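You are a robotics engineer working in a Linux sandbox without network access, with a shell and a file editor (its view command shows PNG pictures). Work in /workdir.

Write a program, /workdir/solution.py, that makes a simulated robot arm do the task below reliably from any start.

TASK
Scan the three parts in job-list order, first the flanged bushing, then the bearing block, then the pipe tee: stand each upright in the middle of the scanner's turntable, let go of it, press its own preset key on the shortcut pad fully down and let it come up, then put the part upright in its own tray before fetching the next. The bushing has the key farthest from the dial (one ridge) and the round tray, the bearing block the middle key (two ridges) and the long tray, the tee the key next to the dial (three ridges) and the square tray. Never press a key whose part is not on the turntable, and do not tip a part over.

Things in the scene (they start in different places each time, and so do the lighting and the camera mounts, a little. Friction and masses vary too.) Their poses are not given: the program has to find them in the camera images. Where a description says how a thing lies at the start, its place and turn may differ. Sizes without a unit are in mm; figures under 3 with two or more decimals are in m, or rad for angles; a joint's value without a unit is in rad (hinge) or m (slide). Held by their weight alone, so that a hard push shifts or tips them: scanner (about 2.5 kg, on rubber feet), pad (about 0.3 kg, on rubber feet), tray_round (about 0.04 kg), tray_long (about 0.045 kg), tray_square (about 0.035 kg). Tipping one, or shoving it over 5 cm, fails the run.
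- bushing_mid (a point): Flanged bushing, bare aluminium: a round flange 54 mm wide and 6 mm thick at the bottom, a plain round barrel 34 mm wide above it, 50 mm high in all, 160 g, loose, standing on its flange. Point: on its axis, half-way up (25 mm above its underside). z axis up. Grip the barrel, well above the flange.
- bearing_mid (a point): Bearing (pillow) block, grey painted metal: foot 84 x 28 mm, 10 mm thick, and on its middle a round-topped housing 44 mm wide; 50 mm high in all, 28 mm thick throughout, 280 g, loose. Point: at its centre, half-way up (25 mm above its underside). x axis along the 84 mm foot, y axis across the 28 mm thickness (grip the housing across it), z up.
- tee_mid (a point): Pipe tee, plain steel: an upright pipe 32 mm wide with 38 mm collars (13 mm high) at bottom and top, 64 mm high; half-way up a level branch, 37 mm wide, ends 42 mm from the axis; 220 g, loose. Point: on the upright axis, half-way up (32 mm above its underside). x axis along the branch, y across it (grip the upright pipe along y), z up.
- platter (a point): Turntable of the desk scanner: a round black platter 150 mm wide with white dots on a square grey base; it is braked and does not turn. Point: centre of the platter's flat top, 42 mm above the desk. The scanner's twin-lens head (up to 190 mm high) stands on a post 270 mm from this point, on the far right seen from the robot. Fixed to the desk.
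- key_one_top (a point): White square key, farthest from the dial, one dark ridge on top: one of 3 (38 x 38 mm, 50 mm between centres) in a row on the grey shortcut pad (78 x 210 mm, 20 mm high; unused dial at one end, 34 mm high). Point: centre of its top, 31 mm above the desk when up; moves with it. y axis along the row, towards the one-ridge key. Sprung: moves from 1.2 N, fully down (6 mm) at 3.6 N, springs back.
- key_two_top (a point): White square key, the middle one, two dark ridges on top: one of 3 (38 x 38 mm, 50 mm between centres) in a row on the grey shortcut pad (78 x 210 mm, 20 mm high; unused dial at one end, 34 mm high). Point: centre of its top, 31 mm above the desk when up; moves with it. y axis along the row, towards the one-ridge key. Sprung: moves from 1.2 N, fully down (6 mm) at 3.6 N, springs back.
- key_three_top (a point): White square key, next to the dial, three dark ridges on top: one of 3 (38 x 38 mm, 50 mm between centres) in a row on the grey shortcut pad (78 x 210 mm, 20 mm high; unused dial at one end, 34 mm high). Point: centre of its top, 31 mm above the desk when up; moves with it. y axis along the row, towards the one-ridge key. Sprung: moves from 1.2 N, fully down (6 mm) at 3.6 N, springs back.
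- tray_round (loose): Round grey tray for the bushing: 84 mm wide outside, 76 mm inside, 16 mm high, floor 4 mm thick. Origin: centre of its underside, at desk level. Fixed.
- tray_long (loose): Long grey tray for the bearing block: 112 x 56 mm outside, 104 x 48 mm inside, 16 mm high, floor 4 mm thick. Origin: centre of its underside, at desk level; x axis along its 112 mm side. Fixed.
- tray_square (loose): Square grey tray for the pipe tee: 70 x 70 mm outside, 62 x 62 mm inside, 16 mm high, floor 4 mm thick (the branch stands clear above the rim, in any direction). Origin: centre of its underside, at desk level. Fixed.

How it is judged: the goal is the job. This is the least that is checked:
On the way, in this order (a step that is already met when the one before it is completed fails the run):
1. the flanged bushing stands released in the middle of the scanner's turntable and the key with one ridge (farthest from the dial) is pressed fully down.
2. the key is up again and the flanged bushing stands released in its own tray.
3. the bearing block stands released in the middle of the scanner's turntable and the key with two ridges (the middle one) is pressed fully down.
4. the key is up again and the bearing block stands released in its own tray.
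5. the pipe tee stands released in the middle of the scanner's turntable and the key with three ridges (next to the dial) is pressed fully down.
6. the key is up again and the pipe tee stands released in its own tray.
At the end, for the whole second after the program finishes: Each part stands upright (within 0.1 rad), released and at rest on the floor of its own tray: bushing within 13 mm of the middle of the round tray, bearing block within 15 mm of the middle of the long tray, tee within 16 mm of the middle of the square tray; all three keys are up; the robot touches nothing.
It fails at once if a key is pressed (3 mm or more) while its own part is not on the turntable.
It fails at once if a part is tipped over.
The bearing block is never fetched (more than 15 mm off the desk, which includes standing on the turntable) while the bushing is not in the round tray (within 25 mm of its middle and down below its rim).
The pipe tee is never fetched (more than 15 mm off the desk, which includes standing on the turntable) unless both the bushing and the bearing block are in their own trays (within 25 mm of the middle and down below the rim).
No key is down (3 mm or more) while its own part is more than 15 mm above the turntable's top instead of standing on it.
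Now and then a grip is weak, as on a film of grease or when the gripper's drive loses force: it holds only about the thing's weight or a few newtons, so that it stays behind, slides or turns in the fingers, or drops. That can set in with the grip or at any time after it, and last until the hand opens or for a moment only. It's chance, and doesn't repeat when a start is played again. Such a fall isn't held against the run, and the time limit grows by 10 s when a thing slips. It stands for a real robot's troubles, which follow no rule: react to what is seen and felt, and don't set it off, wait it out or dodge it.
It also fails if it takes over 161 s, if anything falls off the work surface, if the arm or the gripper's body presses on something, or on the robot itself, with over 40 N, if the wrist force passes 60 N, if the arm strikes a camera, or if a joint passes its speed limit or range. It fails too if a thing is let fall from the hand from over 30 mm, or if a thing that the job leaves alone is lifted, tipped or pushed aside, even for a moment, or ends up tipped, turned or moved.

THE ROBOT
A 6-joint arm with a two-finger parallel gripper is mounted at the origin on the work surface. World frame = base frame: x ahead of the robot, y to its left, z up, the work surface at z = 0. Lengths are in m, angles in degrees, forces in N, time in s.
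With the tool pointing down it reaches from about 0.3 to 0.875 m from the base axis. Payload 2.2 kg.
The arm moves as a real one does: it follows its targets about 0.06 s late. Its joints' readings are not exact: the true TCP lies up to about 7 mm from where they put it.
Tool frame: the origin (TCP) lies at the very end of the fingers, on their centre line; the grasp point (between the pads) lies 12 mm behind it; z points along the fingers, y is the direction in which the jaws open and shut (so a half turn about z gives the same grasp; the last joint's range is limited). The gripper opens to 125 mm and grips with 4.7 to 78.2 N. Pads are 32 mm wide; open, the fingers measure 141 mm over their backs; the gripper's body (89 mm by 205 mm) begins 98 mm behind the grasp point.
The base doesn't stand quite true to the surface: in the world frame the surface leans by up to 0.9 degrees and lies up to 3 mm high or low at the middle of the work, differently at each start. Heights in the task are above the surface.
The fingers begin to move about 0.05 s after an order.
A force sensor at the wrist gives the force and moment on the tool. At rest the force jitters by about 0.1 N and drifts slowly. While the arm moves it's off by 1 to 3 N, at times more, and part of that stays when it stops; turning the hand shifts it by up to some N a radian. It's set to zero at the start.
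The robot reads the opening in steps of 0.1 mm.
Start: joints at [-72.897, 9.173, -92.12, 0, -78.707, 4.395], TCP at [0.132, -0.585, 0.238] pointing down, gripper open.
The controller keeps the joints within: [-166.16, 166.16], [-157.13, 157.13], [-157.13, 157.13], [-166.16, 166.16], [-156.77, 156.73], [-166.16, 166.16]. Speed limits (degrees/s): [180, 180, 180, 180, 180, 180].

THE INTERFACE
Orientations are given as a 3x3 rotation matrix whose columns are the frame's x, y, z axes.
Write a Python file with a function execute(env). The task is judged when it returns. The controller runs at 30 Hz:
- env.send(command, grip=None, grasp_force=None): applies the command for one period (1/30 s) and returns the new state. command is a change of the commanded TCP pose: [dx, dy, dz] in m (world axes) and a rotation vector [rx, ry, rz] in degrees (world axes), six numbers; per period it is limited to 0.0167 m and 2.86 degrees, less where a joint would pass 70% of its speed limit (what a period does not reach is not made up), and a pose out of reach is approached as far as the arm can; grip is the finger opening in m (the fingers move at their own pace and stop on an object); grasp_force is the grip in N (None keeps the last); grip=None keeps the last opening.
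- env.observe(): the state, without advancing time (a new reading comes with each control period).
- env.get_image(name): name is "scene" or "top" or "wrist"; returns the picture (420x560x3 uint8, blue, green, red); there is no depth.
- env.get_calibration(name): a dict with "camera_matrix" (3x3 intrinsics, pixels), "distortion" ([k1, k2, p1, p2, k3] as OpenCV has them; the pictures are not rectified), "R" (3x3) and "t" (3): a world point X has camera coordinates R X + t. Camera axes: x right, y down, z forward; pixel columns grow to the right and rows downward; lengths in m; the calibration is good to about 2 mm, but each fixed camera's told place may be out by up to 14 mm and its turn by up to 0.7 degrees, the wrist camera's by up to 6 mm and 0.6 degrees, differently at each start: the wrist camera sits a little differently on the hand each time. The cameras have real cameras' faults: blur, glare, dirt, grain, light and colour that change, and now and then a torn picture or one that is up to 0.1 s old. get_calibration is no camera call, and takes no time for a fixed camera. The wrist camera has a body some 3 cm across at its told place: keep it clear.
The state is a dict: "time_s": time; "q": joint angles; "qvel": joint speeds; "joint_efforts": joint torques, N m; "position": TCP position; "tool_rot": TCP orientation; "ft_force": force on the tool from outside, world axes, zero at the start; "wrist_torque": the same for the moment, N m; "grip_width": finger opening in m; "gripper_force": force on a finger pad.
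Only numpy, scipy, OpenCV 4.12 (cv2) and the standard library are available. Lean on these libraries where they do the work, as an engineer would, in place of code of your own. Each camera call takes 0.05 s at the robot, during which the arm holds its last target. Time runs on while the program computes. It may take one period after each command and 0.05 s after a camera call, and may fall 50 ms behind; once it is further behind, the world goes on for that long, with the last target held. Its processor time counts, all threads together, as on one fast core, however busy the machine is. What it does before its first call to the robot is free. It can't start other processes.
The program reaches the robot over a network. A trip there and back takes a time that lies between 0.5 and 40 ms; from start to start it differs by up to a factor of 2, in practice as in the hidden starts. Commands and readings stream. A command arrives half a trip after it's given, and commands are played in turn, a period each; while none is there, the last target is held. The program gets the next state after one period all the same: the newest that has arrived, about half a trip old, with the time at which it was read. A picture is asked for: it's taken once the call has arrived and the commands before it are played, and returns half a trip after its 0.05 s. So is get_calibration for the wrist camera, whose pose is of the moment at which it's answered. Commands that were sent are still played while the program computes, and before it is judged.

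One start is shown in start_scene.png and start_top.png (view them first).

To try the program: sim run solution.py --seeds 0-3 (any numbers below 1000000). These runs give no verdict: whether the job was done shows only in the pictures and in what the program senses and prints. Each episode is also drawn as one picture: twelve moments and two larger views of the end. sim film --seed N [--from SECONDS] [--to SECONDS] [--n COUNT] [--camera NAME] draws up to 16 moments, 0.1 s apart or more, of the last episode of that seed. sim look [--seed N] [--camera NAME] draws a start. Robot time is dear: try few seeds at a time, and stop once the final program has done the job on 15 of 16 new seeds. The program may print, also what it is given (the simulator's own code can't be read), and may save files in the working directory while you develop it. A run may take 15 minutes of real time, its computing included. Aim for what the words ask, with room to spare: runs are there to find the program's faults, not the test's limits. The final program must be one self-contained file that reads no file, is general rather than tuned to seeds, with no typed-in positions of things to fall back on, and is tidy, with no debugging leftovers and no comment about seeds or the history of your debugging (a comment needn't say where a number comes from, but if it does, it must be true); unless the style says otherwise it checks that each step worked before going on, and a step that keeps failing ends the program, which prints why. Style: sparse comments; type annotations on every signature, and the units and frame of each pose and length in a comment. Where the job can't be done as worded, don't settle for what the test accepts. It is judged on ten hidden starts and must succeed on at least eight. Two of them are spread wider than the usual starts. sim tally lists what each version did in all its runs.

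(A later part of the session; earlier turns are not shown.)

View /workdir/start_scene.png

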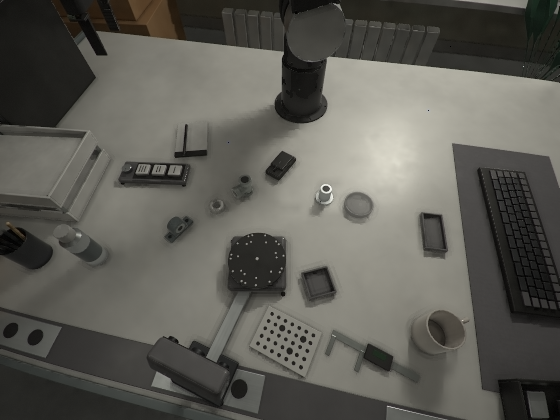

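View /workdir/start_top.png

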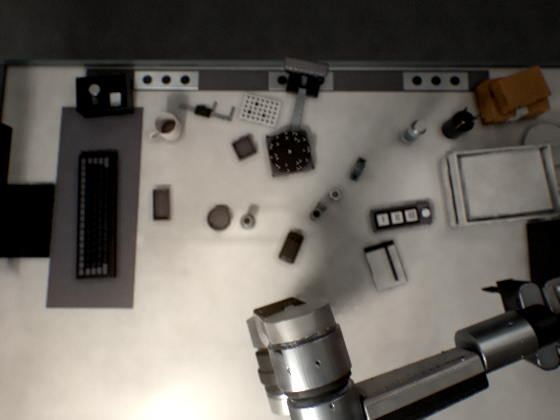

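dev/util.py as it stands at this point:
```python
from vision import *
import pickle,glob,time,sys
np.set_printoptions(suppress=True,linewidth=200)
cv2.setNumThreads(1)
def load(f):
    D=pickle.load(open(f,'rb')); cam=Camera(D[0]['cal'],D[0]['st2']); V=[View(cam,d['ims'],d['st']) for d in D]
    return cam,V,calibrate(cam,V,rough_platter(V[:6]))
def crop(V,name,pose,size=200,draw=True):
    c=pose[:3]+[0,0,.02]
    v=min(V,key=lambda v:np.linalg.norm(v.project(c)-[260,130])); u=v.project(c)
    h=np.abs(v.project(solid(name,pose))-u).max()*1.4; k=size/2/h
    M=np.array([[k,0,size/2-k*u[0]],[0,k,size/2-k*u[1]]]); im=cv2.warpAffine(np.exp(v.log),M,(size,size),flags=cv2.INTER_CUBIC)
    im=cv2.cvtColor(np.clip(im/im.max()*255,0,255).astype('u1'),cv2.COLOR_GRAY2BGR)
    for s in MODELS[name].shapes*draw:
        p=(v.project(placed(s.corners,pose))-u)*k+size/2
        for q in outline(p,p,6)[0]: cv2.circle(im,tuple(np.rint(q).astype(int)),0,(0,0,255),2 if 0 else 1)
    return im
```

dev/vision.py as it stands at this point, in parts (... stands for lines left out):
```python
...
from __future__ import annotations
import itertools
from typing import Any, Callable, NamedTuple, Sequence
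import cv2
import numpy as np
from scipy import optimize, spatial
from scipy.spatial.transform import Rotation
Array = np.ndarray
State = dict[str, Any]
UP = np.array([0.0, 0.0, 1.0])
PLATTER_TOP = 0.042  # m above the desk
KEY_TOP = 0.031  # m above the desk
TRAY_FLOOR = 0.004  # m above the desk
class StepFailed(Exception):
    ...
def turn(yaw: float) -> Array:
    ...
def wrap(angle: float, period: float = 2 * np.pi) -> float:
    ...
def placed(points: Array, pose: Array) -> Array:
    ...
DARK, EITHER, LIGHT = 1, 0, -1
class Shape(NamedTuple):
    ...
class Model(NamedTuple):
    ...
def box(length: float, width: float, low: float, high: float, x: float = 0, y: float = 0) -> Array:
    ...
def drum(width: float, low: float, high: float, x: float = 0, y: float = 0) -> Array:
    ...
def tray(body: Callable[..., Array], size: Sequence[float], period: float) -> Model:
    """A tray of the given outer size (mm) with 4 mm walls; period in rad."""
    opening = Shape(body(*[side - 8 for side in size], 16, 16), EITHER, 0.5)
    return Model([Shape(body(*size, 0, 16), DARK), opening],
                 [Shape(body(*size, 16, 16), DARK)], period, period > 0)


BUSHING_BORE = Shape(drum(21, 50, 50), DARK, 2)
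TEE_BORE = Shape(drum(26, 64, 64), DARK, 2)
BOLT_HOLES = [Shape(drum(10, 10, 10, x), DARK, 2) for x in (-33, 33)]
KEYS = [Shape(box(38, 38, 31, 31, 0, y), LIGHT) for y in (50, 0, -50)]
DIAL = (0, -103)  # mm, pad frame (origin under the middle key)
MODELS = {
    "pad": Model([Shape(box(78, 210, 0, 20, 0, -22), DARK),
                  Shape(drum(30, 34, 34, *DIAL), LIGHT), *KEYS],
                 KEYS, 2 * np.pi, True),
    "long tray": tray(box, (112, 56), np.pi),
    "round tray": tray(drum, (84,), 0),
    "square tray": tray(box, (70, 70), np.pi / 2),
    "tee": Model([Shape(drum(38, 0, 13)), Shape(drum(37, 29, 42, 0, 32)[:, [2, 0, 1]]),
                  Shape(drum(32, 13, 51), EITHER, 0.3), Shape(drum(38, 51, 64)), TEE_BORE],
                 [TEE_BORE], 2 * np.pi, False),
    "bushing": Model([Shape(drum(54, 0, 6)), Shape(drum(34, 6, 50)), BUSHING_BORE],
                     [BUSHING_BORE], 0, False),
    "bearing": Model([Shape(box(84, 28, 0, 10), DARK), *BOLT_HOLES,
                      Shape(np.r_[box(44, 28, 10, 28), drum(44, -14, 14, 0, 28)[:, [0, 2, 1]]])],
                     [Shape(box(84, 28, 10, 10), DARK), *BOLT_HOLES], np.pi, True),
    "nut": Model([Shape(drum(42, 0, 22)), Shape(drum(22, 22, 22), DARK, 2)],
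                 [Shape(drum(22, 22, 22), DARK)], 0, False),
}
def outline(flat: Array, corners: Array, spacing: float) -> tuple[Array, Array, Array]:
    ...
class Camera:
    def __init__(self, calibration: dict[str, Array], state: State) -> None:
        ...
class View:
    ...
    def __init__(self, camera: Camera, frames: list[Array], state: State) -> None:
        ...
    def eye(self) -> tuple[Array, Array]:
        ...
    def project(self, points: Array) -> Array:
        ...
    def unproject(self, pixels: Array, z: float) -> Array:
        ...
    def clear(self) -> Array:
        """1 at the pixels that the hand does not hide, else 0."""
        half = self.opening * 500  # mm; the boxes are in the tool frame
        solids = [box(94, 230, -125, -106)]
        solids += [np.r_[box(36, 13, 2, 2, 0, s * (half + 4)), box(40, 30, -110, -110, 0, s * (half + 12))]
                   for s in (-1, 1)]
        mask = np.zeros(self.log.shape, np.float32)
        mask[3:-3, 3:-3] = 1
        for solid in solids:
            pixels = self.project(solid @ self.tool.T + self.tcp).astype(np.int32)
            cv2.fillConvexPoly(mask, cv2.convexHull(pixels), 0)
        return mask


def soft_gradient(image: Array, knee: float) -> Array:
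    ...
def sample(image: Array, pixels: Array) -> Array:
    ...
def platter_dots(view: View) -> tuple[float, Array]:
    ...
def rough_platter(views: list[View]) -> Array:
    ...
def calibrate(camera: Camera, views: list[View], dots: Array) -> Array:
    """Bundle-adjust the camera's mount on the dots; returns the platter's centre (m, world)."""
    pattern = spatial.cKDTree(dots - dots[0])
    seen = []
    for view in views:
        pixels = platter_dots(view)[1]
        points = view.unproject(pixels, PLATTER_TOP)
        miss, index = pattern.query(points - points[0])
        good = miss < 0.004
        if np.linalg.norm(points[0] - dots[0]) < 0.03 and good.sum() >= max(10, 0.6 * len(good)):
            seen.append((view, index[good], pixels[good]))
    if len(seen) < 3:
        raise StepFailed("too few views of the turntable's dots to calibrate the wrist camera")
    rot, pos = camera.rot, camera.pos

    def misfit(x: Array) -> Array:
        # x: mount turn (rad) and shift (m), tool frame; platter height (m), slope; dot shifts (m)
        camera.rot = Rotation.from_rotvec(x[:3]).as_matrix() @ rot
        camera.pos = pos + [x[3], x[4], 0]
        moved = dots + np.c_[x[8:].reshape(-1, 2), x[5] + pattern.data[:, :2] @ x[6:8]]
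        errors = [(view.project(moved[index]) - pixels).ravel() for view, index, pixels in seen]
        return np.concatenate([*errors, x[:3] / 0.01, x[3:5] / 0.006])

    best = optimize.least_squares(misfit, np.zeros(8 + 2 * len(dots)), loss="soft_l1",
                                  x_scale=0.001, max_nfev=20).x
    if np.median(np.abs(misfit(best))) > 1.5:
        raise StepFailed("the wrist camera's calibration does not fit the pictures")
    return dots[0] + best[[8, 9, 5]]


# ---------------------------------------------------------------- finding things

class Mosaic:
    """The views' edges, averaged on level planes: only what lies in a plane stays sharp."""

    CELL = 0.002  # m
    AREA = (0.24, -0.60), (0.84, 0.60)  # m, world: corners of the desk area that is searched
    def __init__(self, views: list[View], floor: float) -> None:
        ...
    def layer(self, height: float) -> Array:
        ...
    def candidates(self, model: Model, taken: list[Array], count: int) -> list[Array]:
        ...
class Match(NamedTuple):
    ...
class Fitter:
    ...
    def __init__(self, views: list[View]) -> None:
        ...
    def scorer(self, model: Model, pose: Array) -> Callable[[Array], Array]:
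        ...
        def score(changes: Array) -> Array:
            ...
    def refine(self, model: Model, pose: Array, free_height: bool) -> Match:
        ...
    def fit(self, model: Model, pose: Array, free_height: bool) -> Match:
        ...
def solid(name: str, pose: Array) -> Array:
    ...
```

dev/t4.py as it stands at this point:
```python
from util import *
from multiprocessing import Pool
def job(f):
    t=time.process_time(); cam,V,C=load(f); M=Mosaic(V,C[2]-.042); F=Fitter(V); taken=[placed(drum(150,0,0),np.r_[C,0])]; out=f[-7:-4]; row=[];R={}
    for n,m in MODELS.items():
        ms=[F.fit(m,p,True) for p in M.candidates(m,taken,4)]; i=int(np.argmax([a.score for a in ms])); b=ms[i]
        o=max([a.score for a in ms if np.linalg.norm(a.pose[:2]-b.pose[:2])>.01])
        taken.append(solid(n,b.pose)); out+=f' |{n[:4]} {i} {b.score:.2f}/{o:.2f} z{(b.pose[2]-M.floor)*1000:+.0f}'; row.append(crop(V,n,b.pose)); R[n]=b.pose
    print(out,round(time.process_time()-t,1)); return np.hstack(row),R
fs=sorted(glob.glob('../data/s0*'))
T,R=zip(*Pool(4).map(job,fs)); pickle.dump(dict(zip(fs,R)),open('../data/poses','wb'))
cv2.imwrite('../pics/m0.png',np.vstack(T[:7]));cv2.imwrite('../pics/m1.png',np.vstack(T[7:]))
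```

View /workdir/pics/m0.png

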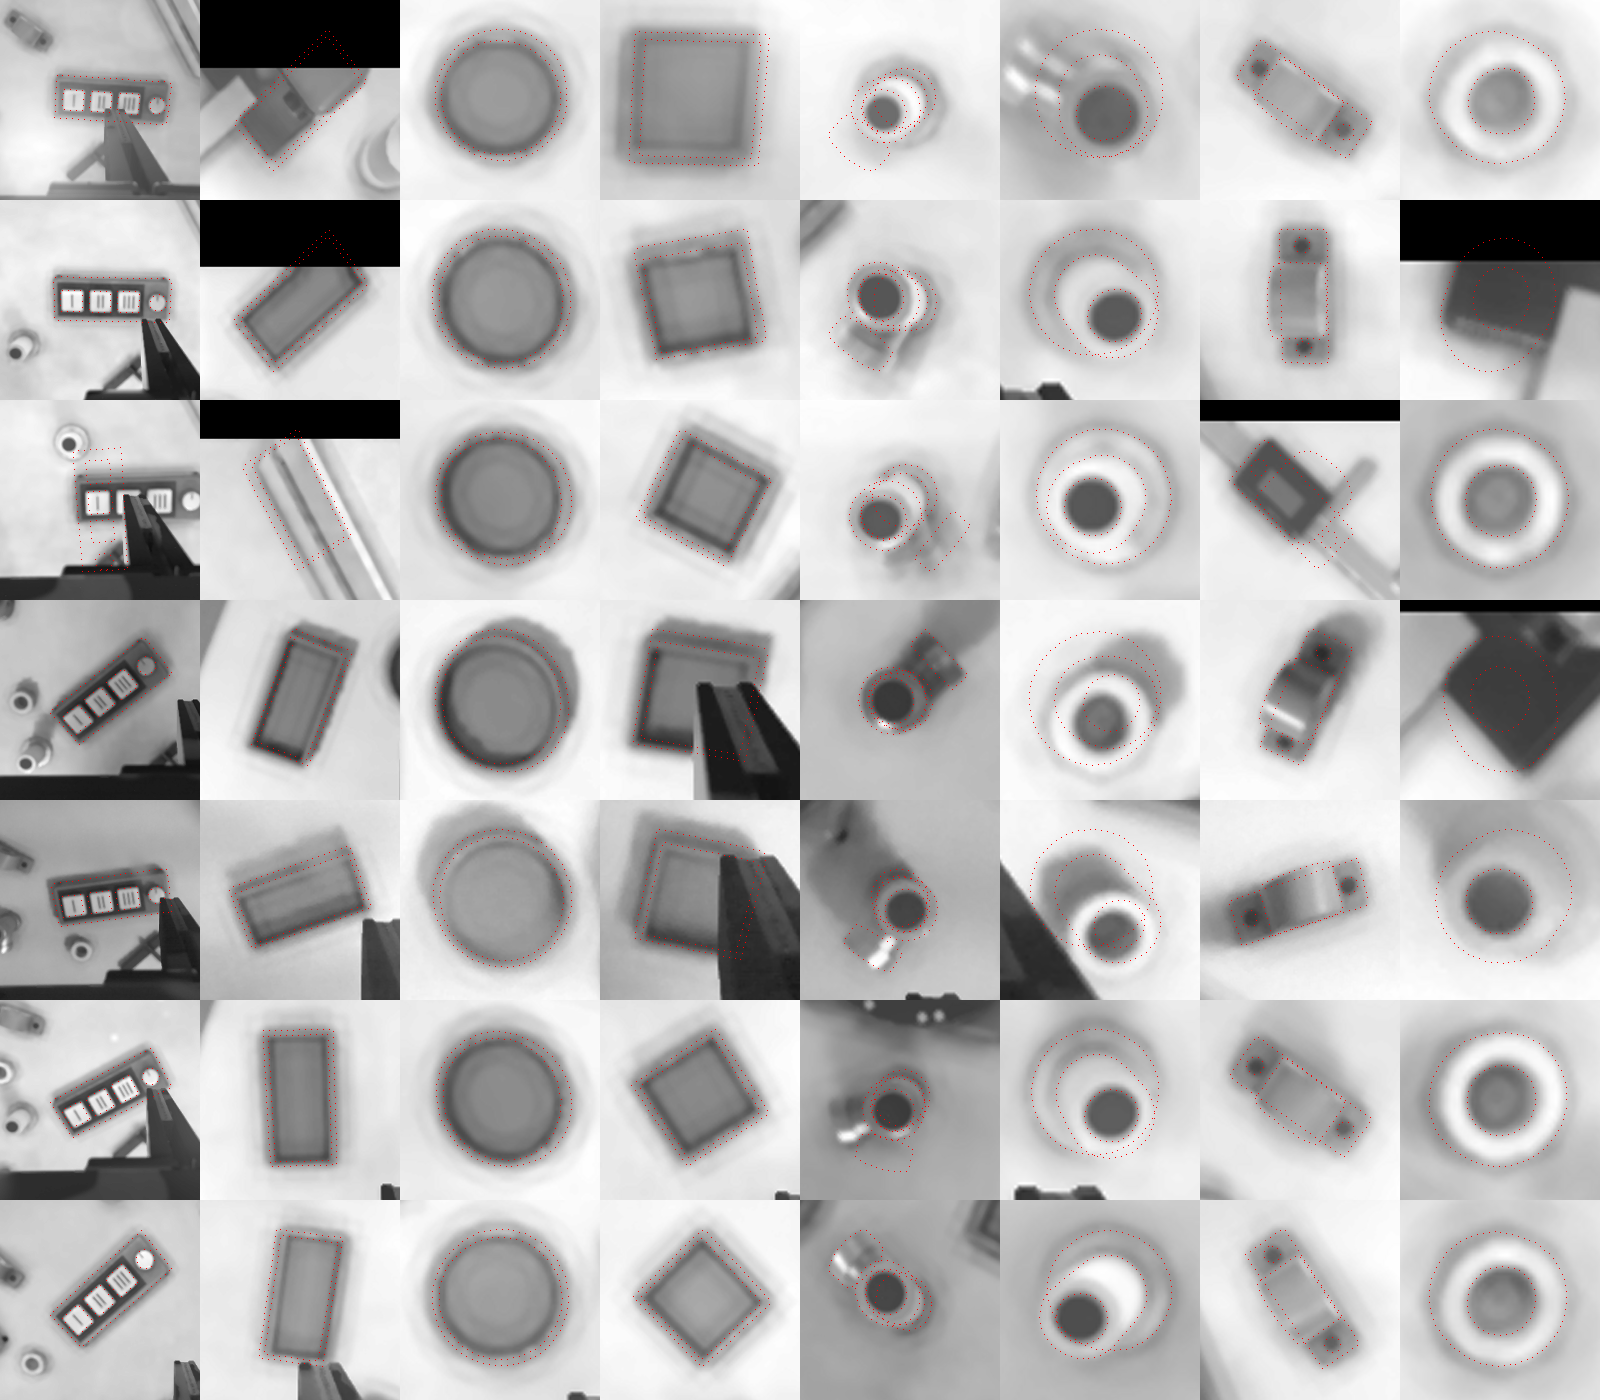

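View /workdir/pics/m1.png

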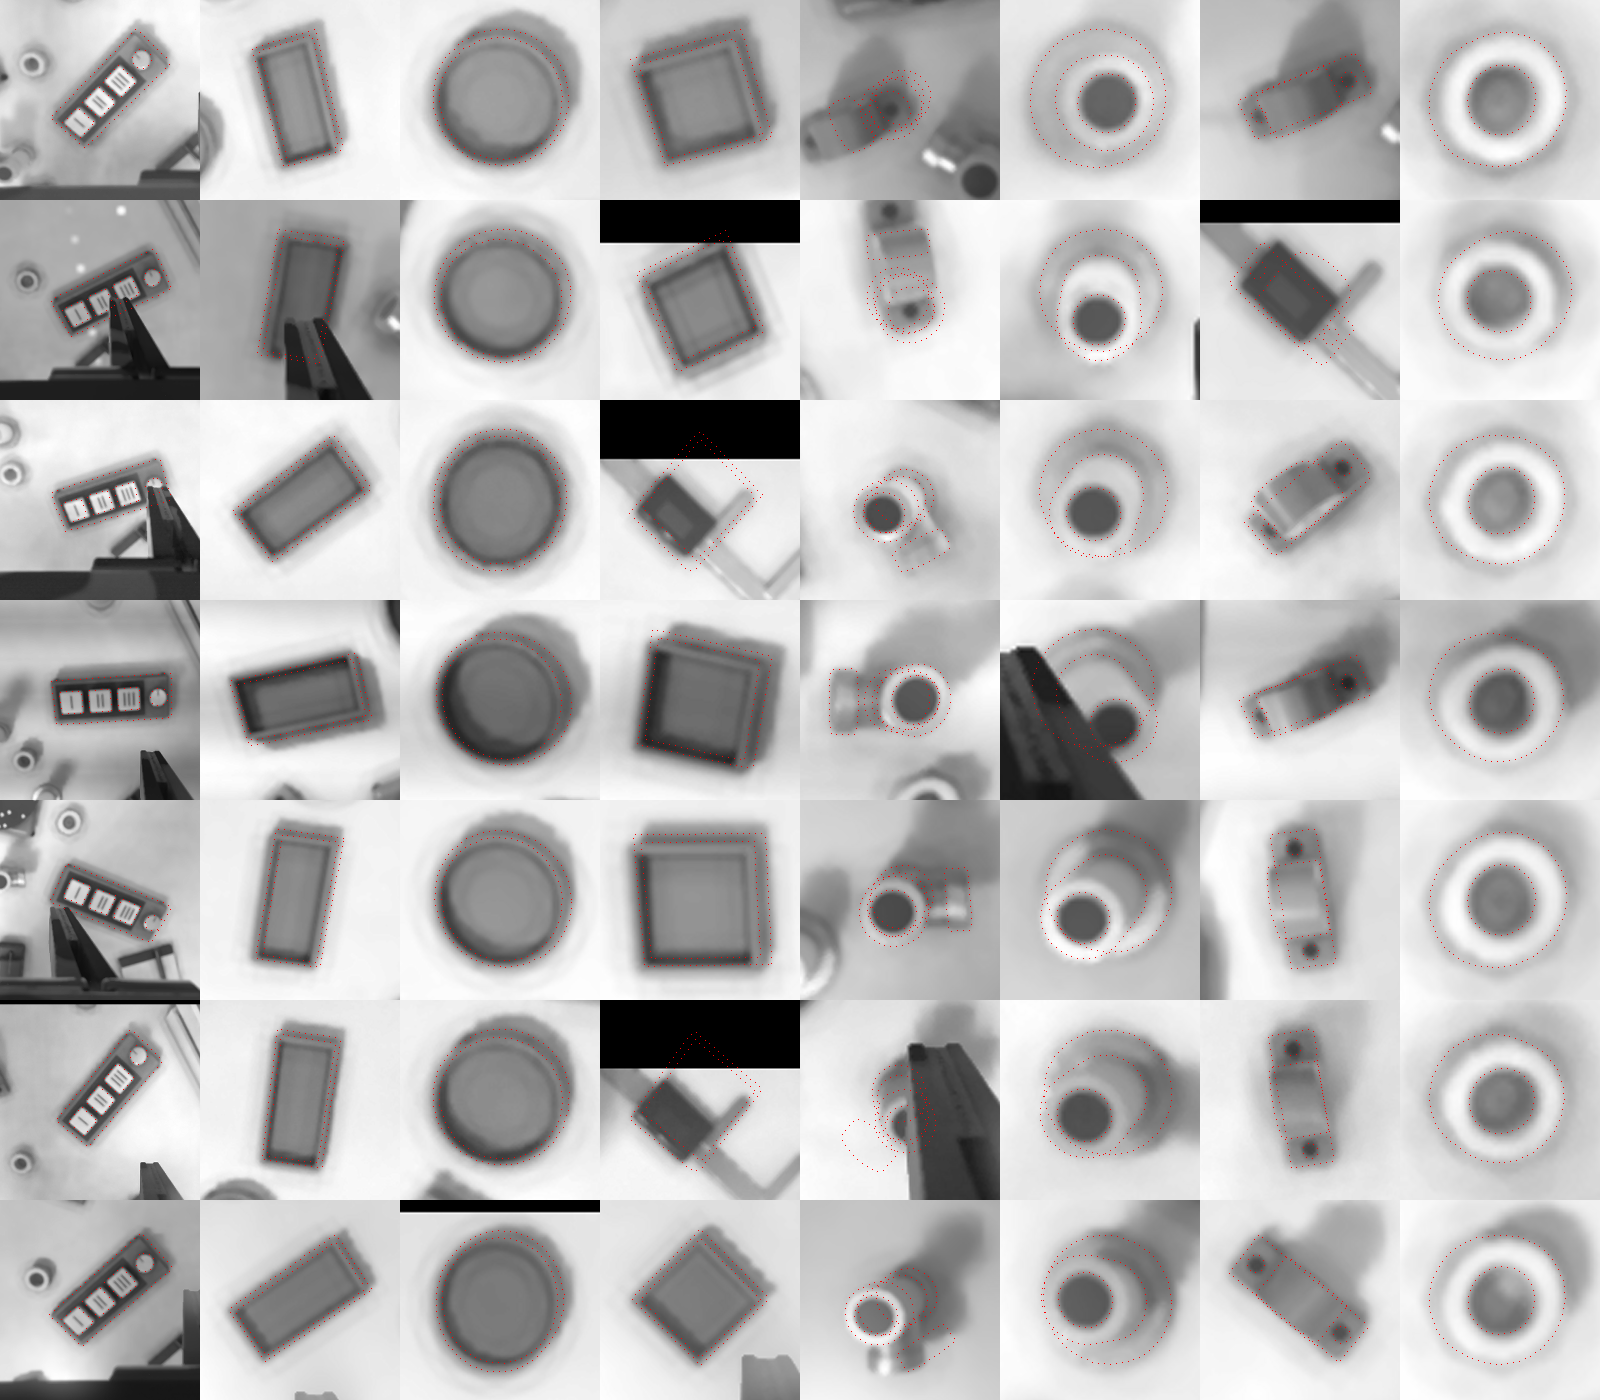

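```bash
cd /workdir/dev; cat > t5.py <<'E'
from util import *
T=[]
for s,h in ((4,.031),(2,.016),(10,.064),(9,.064),(11,.016),(14,.016)):
    cam,V,C=load(f'../data/s{s:03d}.pkl'); M=Mosaic(V,C[2]-.042); L=M.layer(h)
    T.append(np.clip(128+200*np.dstack([L[...,0],L[...,1],L[...,0]*0]),0,255).astype('u1').transpose(1,0,2)[::-1,::-1])
cv2.imwrite('../pics/m0.png',cv2.resize(np.vstack([np.hstack(T[i:i+2]) for i in (0,2,4)]),None,fx=1.4,fy=1.4))
v=V[2]; cv2.imwrite('../pics/m1.png',np.exp(v.log)+60*(1-v.clear()))
E
python3 t5.py
```

View /workdir/pics/m0.png

View /workdir/pics/m1.png

```text
[ WARN:0@3.030] global loadsave.cpp:1063 imwrite_ Unsupported depth image for selected encoder is fallbacked to CV_8U.
```

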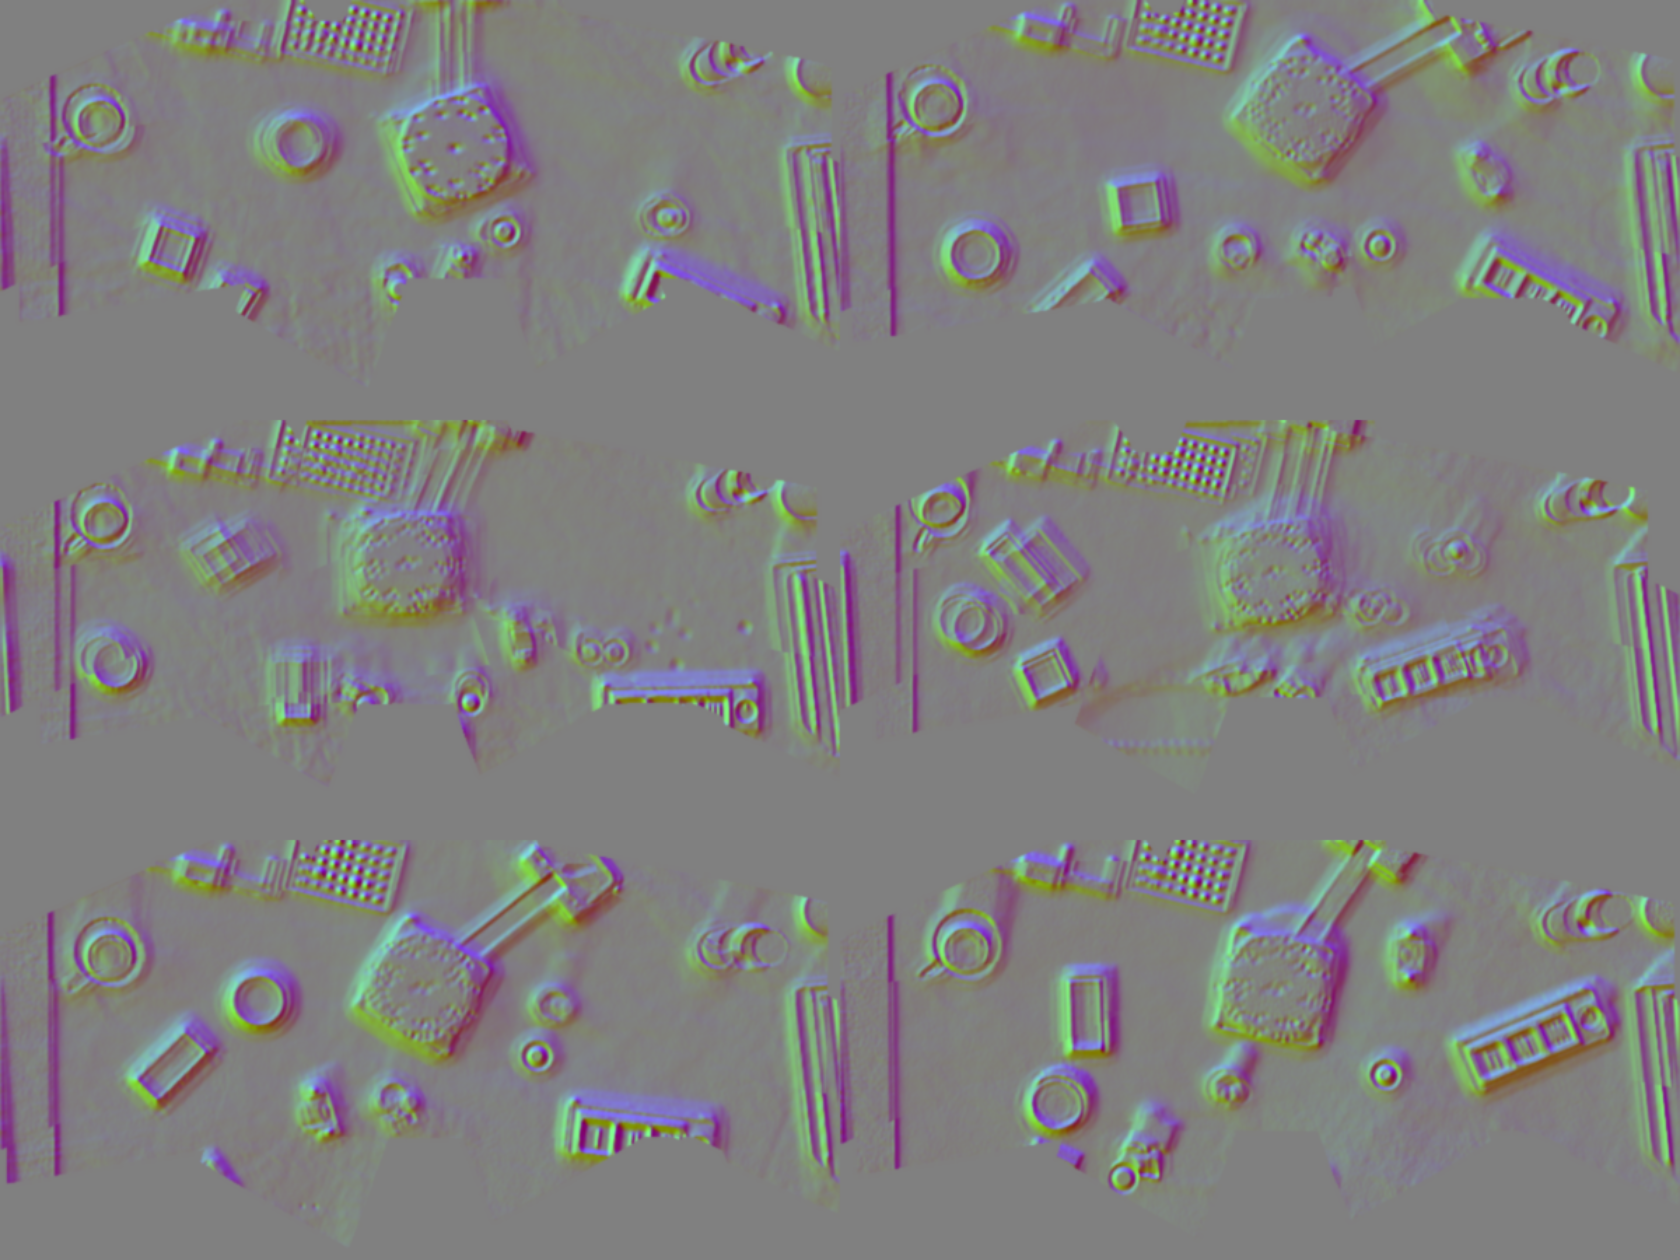

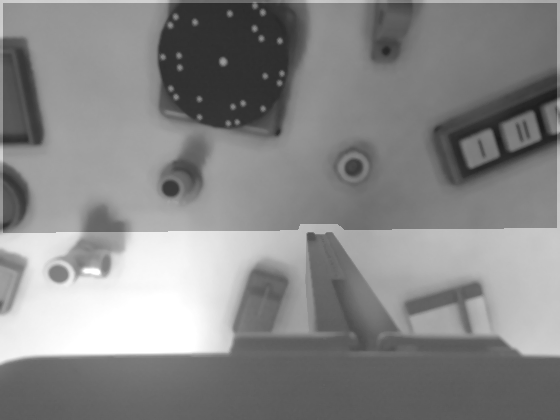

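```bash
cd /workdir/dev; python3 - <<'E'
s=open('vision.py').read()
def rep(a,b):
    global s
    assert a in s,a
    s=s.replace(a,b)
rep("box(94, 230, -125, -106)","box(80, 230, -125, -110, -21)")
rep("(0.24, -0.60), (0.84, 0.60)","(0.16, -0.60), (0.84, 0.60)")
rep('''    opening = Shape(body(*[side - 8 for side in size], 16, 16), EITHER, 0.5)
    return Model([Shape(body(*size, 0, 16), DARK), opening],''','''    opening = Shape(body(*[side - 6 for side in size], 16, 16), DARK, 0.7)
    floor = Shape(body(*[side - 15 for side in size], 10, 10), LIGHT, 1.0)
    return Model([Shape(body(*size, 0, 16), DARK), opening, floor],''')
rep('''Shape(drum(37, 29, 42, 0, 32)[:, [2, 0, 1]]),
                  Shape(drum(32, 13, 51), EITHER, 0.3), Shape''','''Shape(drum(32, 13, 51), EITHER, 0.3), *TEE_BRANCH,
                  Shape''')
rep('''BOLT_HOLES = [Shape(drum(10, 10, 10, x), DARK, 2) for x in (-33, 33)]''','''TEE_BRANCH = [Shape(drum(*size, 0, 32)[:, [2, 0, 1]]) for size in ((31, 14, 29), (37, 29, 42))]
BOLT_HOLES = [Shape(drum(10, 10, 10, x), DARK, 2) for x in (-32, 32)]''')
rep('''Shape(drum(42, 0, 22)), Shape(drum(22, 22, 22), DARK, 2)],
                 [Shape(drum(22, 22, 22), DARK)]''','''Shape(drum(41, 0, 15)), Shape(drum(22, 15, 15), DARK, 2)],
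                 [Shape(drum(22, 15, 15), DARK)]''')
open('vision.py','w').write(s)
E
cat > t4.py <<'E'
from util import *
from multiprocessing import Pool
def job(f):
    t=time.process_time(); cam,V,C=load(f); M=Mosaic(V,C[2]-.042); F=Fitter(V); taken=[placed(drum(150,0,0),np.r_[C,0])]; out=f[-7:-4]; row=[];R={}
    for g in (['pad'],['long tray','round tray','square tray'],['tee','bushing','bearing','nut']):
        A=[(F.fit(MODELS[n],p,True),n,i) for n in g for i,p in enumerate(M.candidates(MODELS[n],taken,5))]
        A.sort(key=lambda a:-a[0].score); G={}
        for m,n,i in A:
            if n not in G and all(np.linalg.norm(m.pose[:2]-o[0].pose[:2])>.04 for o in G.values()): G[n]=m,i
        for n in g:
            b,i=G[n]
            o=max([a.score for a,k,_ in A if k==n and np.linalg.norm(a.pose[:2]-b.pose[:2])>.01])
            o2=max([a.score for a,k,_ in A if k!=n and np.linalg.norm(a.pose[:2]-b.pose[:2])<.04]+[0])
            taken.append(solid(n,b.pose)); out+=f' |{n[:3]} {i} {b.score*100:.0f}/{o*100:2.0f}/{o2*100:2.0f} z{(b.pose[2]-M.floor)*1000:+3.0f}'; row.append(crop(V,n,b.pose)); R[n]=b.pose
    print(out,round(time.process_time()-t,1)); return np.hstack(row),R
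fs=sorted(glob.glob('../data/s0*'))
T,R=zip(*Pool(4).map(job,fs)); pickle.dump(dict(zip(fs,R)),open('../data/poses','wb'))
cv2.imwrite('../pics/m0.png',np.vstack([np.hstack([T[i][:,200:1000],T[i+7][:,200:1000]]) for i in range(7)]))
E
OMP_NUM_THREADS=1 python3 t4.py | sort
```

View /workdir/pics/m0.png

```text
002 |pad 0 46/33/ 0 z -7 |lon 1 33/25/15 z +1 |rou 0 42/20/22 z -2 |squ 0 30/22/20 z -1 |tee 0 32/26/32 z +0 |bus 0 41/32/26 z +1 |bea 0 34/28/21 z -4 |nut 0 40/21/ 0 z -1 4.1
003 |pad 0 53/37/ 0 z -7 |lon 1 40/30/16 z -1 |rou 0 45/22/22 z -7 |squ 0 35/22/22 z +0 |tee 0 37/27/40 z -2 |bus 0 44/40/27 z -2 |bea 0 46/27/28 z -1 |nut 0 48/28/ 0 z -0 4.2
005 |pad 0 58/46/ 0 z -4 |lon 0 45/31/26 z+11 |rou 0 45/31/22 z +3 |squ 0 42/26/31 z +4 |tee 0 44/25/ 0 z -2 |bus 0 41/29/23 z +1 |bea 0 48/27/34 z +1 |nut 0 48/34/ 0 z -1 4.2
006 |pad 0 45/33/ 0 z -0 |lon 1 34/26/23 z +2 |rou 0 37/25/17 z -2 |squ 0 33/23/25 z +5 |tee 0 39/22/34 z +1 |bus 0 39/34/22 z +2 |bea 0 45/26/25 z -2 |nut 0 41/25/ 0 z +3 4.4
007 |pad 0 56/39/ 0 z -6 |lon 1 45/29/24 z -2 |rou 0 44/23/18 z +3 |squ 0 37/24/23 z +3 |tee 0 38/19/ 0 z +1 |bus 0 40/20/ 0 z -2 |bea 0 38/23/28 z -3 |nut 0 53/28/ 0 z -2 4.1
008 |pad 0 50/36/ 0 z -3 |lon 1 37/26/18 z -6 |rou 0 38/22/18 z -3 |squ 0 37/18/22 z -5 |tee 0 36/28/33 z +0 |bus 0 48/33/28 z +1 |bea 0 39/19/24 z -1 |nut 0 47/24/ 0 z +1 4.2
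010 |pad 0 57/41/ 0 z -2 |lon 1 40/35/17 z -1 |rou 0 45/23/19 z -3 |squ 0 40/19/23 z -1 |tee 0 33/29/30 z +2 |bus 0 45/30/29 z +2 |bea 0 43/28/31 z +1 |nut 0 45/31/ 0 z +0 4.1
011 |pad 0 55/40/ 0 z -3 |lon 4 42/34/22 z-11 |rou 0 47/26/21 z -4 |squ 1 39/22/26 z -2 |tee 0 37/27/37 z +0 |bus 0 45/37/27 z +1 |bea 0 41/29/29 z -0 |nut 0 47/29/ 0 z +1 4.3
013 |pad 0 58/42/ 0 z +0 |lon 0 46/34/22 z -2 |rou 0 44/29/20 z -2 |squ 0 42/22/29 z -1 |tee 0 42/24/ 0 z +2 |bus 0 39/13/24 z +2 |bea 0 42/22/27 z -1 |nut 0 50/27/ 0 z +0 4.3
014 |pad 0 60/46/ 0 z -2 |lon 1 42/33/20 z -5 |rou 0 45/25/ 0 z -2 |squ 1 41/20/25 z +1 |tee 0 38/22/34 z -2 |bus 0 42/34/22 z -3 |bea 0 44/33/27 z +1 |nut 0 50/27/ 0 z +0 4.1
```

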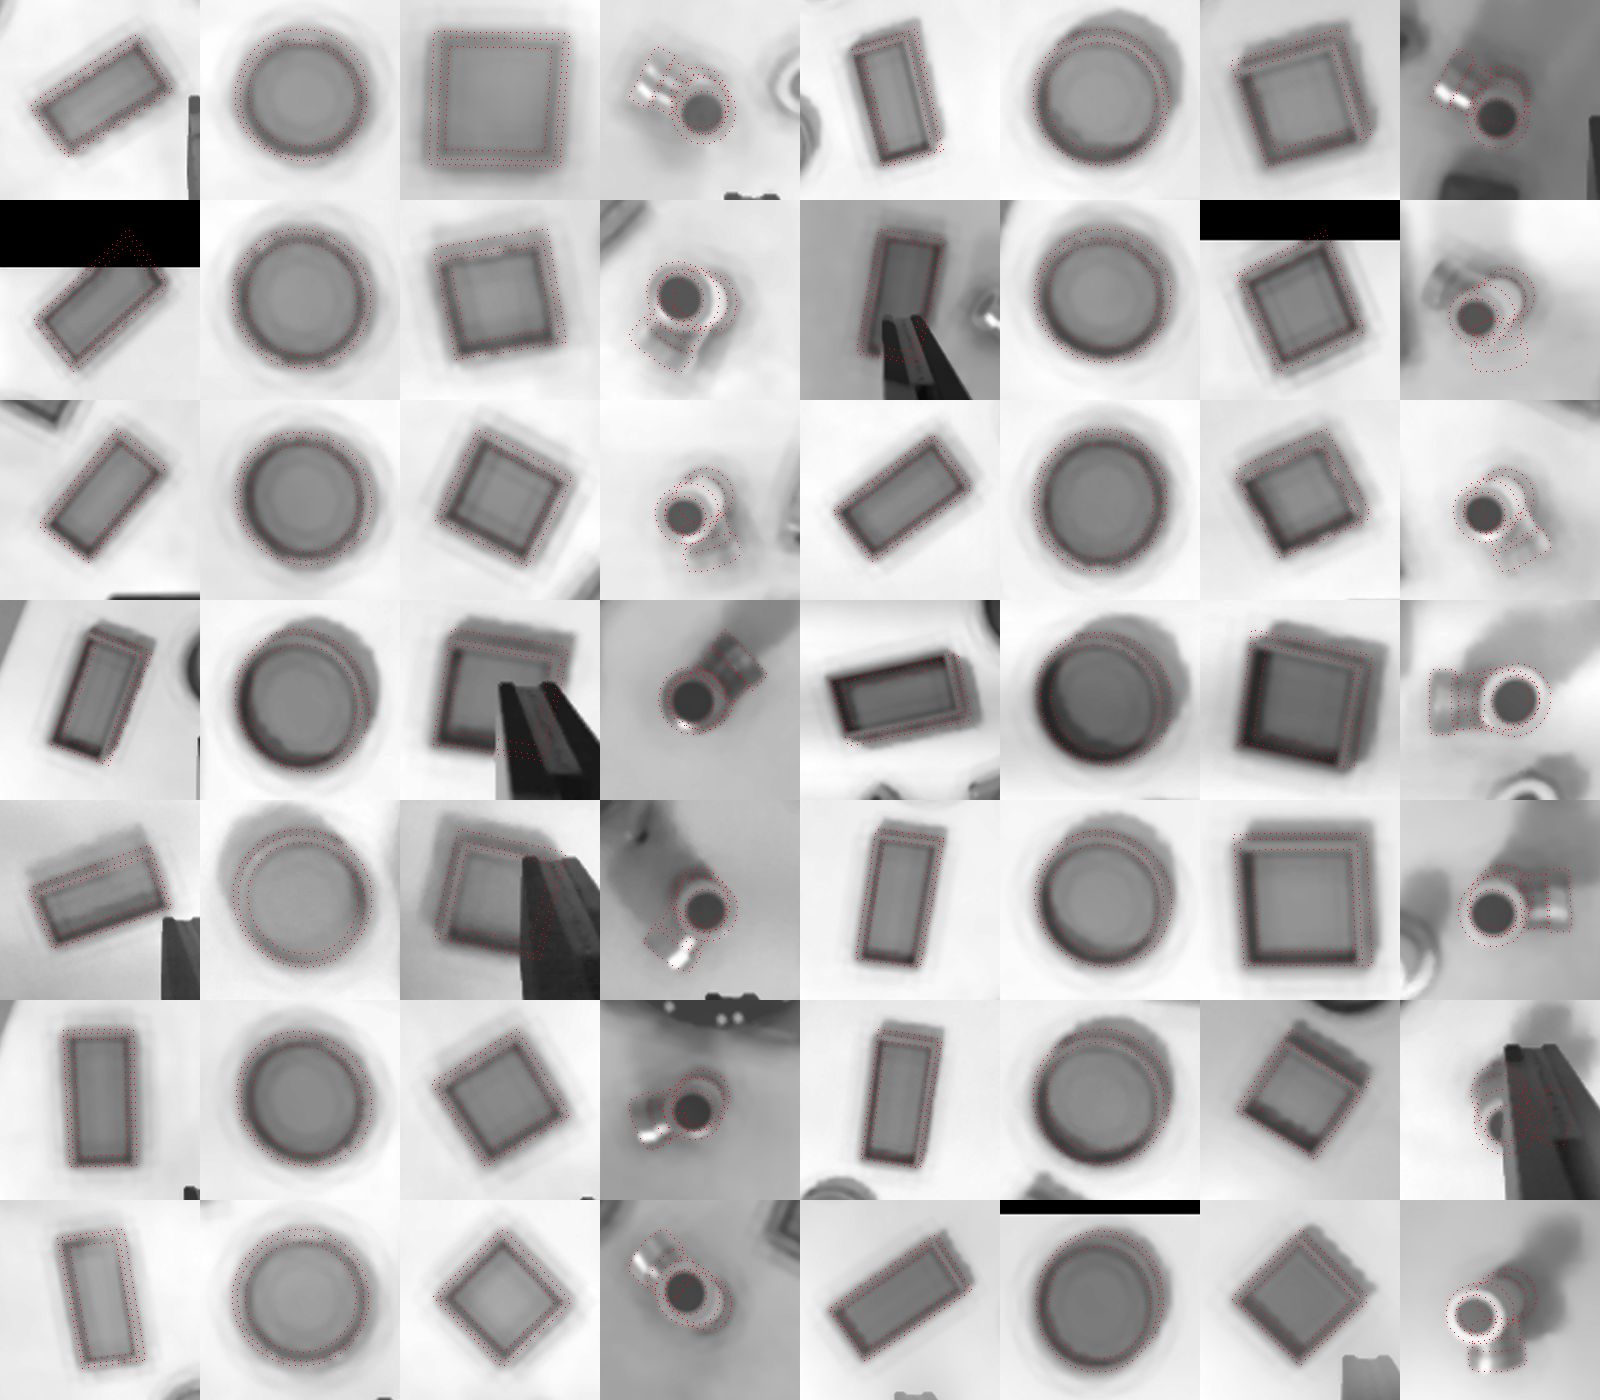

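```bash
cd /workdir/dev; cat > t6.py <<'E'
from util import *
import vision
R=pickle.load(open('../data/poses','rb'))
T=[]
for f,P in R.items():
    cam,V,C=load(f); F=Fitter(V); p=P['tee']
    hide=[Shape(drum(42,46,64),0,0)]
    streaks=[Shape(np.r_[box(20,1,z,z,31,y)],0,.5) for y,z in ((-12,44),(-6,48),(0,49),(6,48),(12,44))]
    out=f[-7:-4]+f' {np.degrees(p[3])%360:4.0f}'
    for m in (MODELS['tee'].shapes,TEE_BRANCH+hide,TEE_BRANCH+streaks+hide):
        m=Model(m,[],0,0); Y=np.arange(0,360,10); s=np.array([F.scorer(m,np.r_[p[:3],np.radians(y)])(np.zeros((1,4)))[0] for y in Y]); i=s.argmax()
        out+=f' | {Y[i]:3d} {s[i]:.3f} {s[np.abs(wrap(Y-Y[i],360))>30].max():.3f}'
    M=Mosaic(V,C[2]-.042); m=MODELS['long tray']; A=[F.fit(m,q,True) for q in M.candidates(m,[solid('pad',P['pad'])],5)]
    b=max([a for a in A if np.linalg.norm(a.pose[:2]-P['long tray'][:2])>.01],key=lambda a:a.score); T.append(crop(V,'long tray',b.pose))
    print(out,round(b.score,2),(b.pose-[0,0,M.floor,0]).round(3))
cv2.imwrite('../pics/m0.png',np.vstack([np.hstack(T[:7]),np.hstack(T[7:])]))
E
python3 t6.py
```

View /workdir/pics/m0.png

```text
002   61 |  60 0.317 0.304 |  60 0.128 0.080 |  60 0.171 0.074 0.25 [ 0.322 -0.063  0.    -0.057]
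003  210 | 210 0.368 0.354 | 210 0.145 0.080 | 210 0.135 0.075 0.3 [ 0.295 -0.036 -0.011  2.872]
004  194 | 190 0.385 0.369 | 190 0.147 0.078 | 190 0.129 0.064 0.3 [ 0.298 -0.028  0.002  2.913]
005  303 | 300 0.437 0.397 | 300 0.261 0.089 | 300 0.242 0.102 0.31 [ 0.297 -0.006  0.003  2.935]
006  147 | 150 0.383 0.359 | 150 0.197 0.115 | 150 0.234 0.100 0.26 [ 0.301 -0.03   0.008  2.935]
007  110 | 110 0.378 0.338 | 110 0.189 0.094 | 110 0.195 0.078 0.29 [ 0.337 -0.032 -0.     2.863]
008  116 | 120 0.354 0.326 | 110 0.132 0.059 | 110 0.141 0.074 0.26 [ 0.329 -0.062  0.004  2.899]
009   60 |  70 0.345 0.331 |  70 0.142 0.082 |  70 0.166 0.106 0.33 [ 0.325 -0.037  0.005  2.904]
010  181 | 180 0.328 0.323 |  20 0.105 0.095 |  60 0.158 0.113 0.35 [ 0.315 -0.032  0.001 -0.039]
011  207 | 210 0.365 0.344 | 210 0.135 0.079 | 210 0.143 0.065 0.34 [ 0.303  0.004 -0.001  2.926]
012   91 |  90 0.432 0.380 |  90 0.302 0.128 |  90 0.273 0.103 0.29 [ 0.328 -0.011 -0.004  2.979]
013  273 | 270 0.409 0.372 | 270 0.224 0.107 | 270 0.251 0.113 0.34 [ 0.298 -0.043  0.006  3.02 ]
014  269 | 270 0.382 0.363 | 270 0.216 0.152 | 270 0.271 0.141 0.33 [ 0.311 -0.058  0.003  2.827]
015  179 | 180 0.398 0.360 | 180 0.270 0.087 | 180 0.280 0.080 0.29 [ 0.331 -0.037  0.001  2.949]
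```

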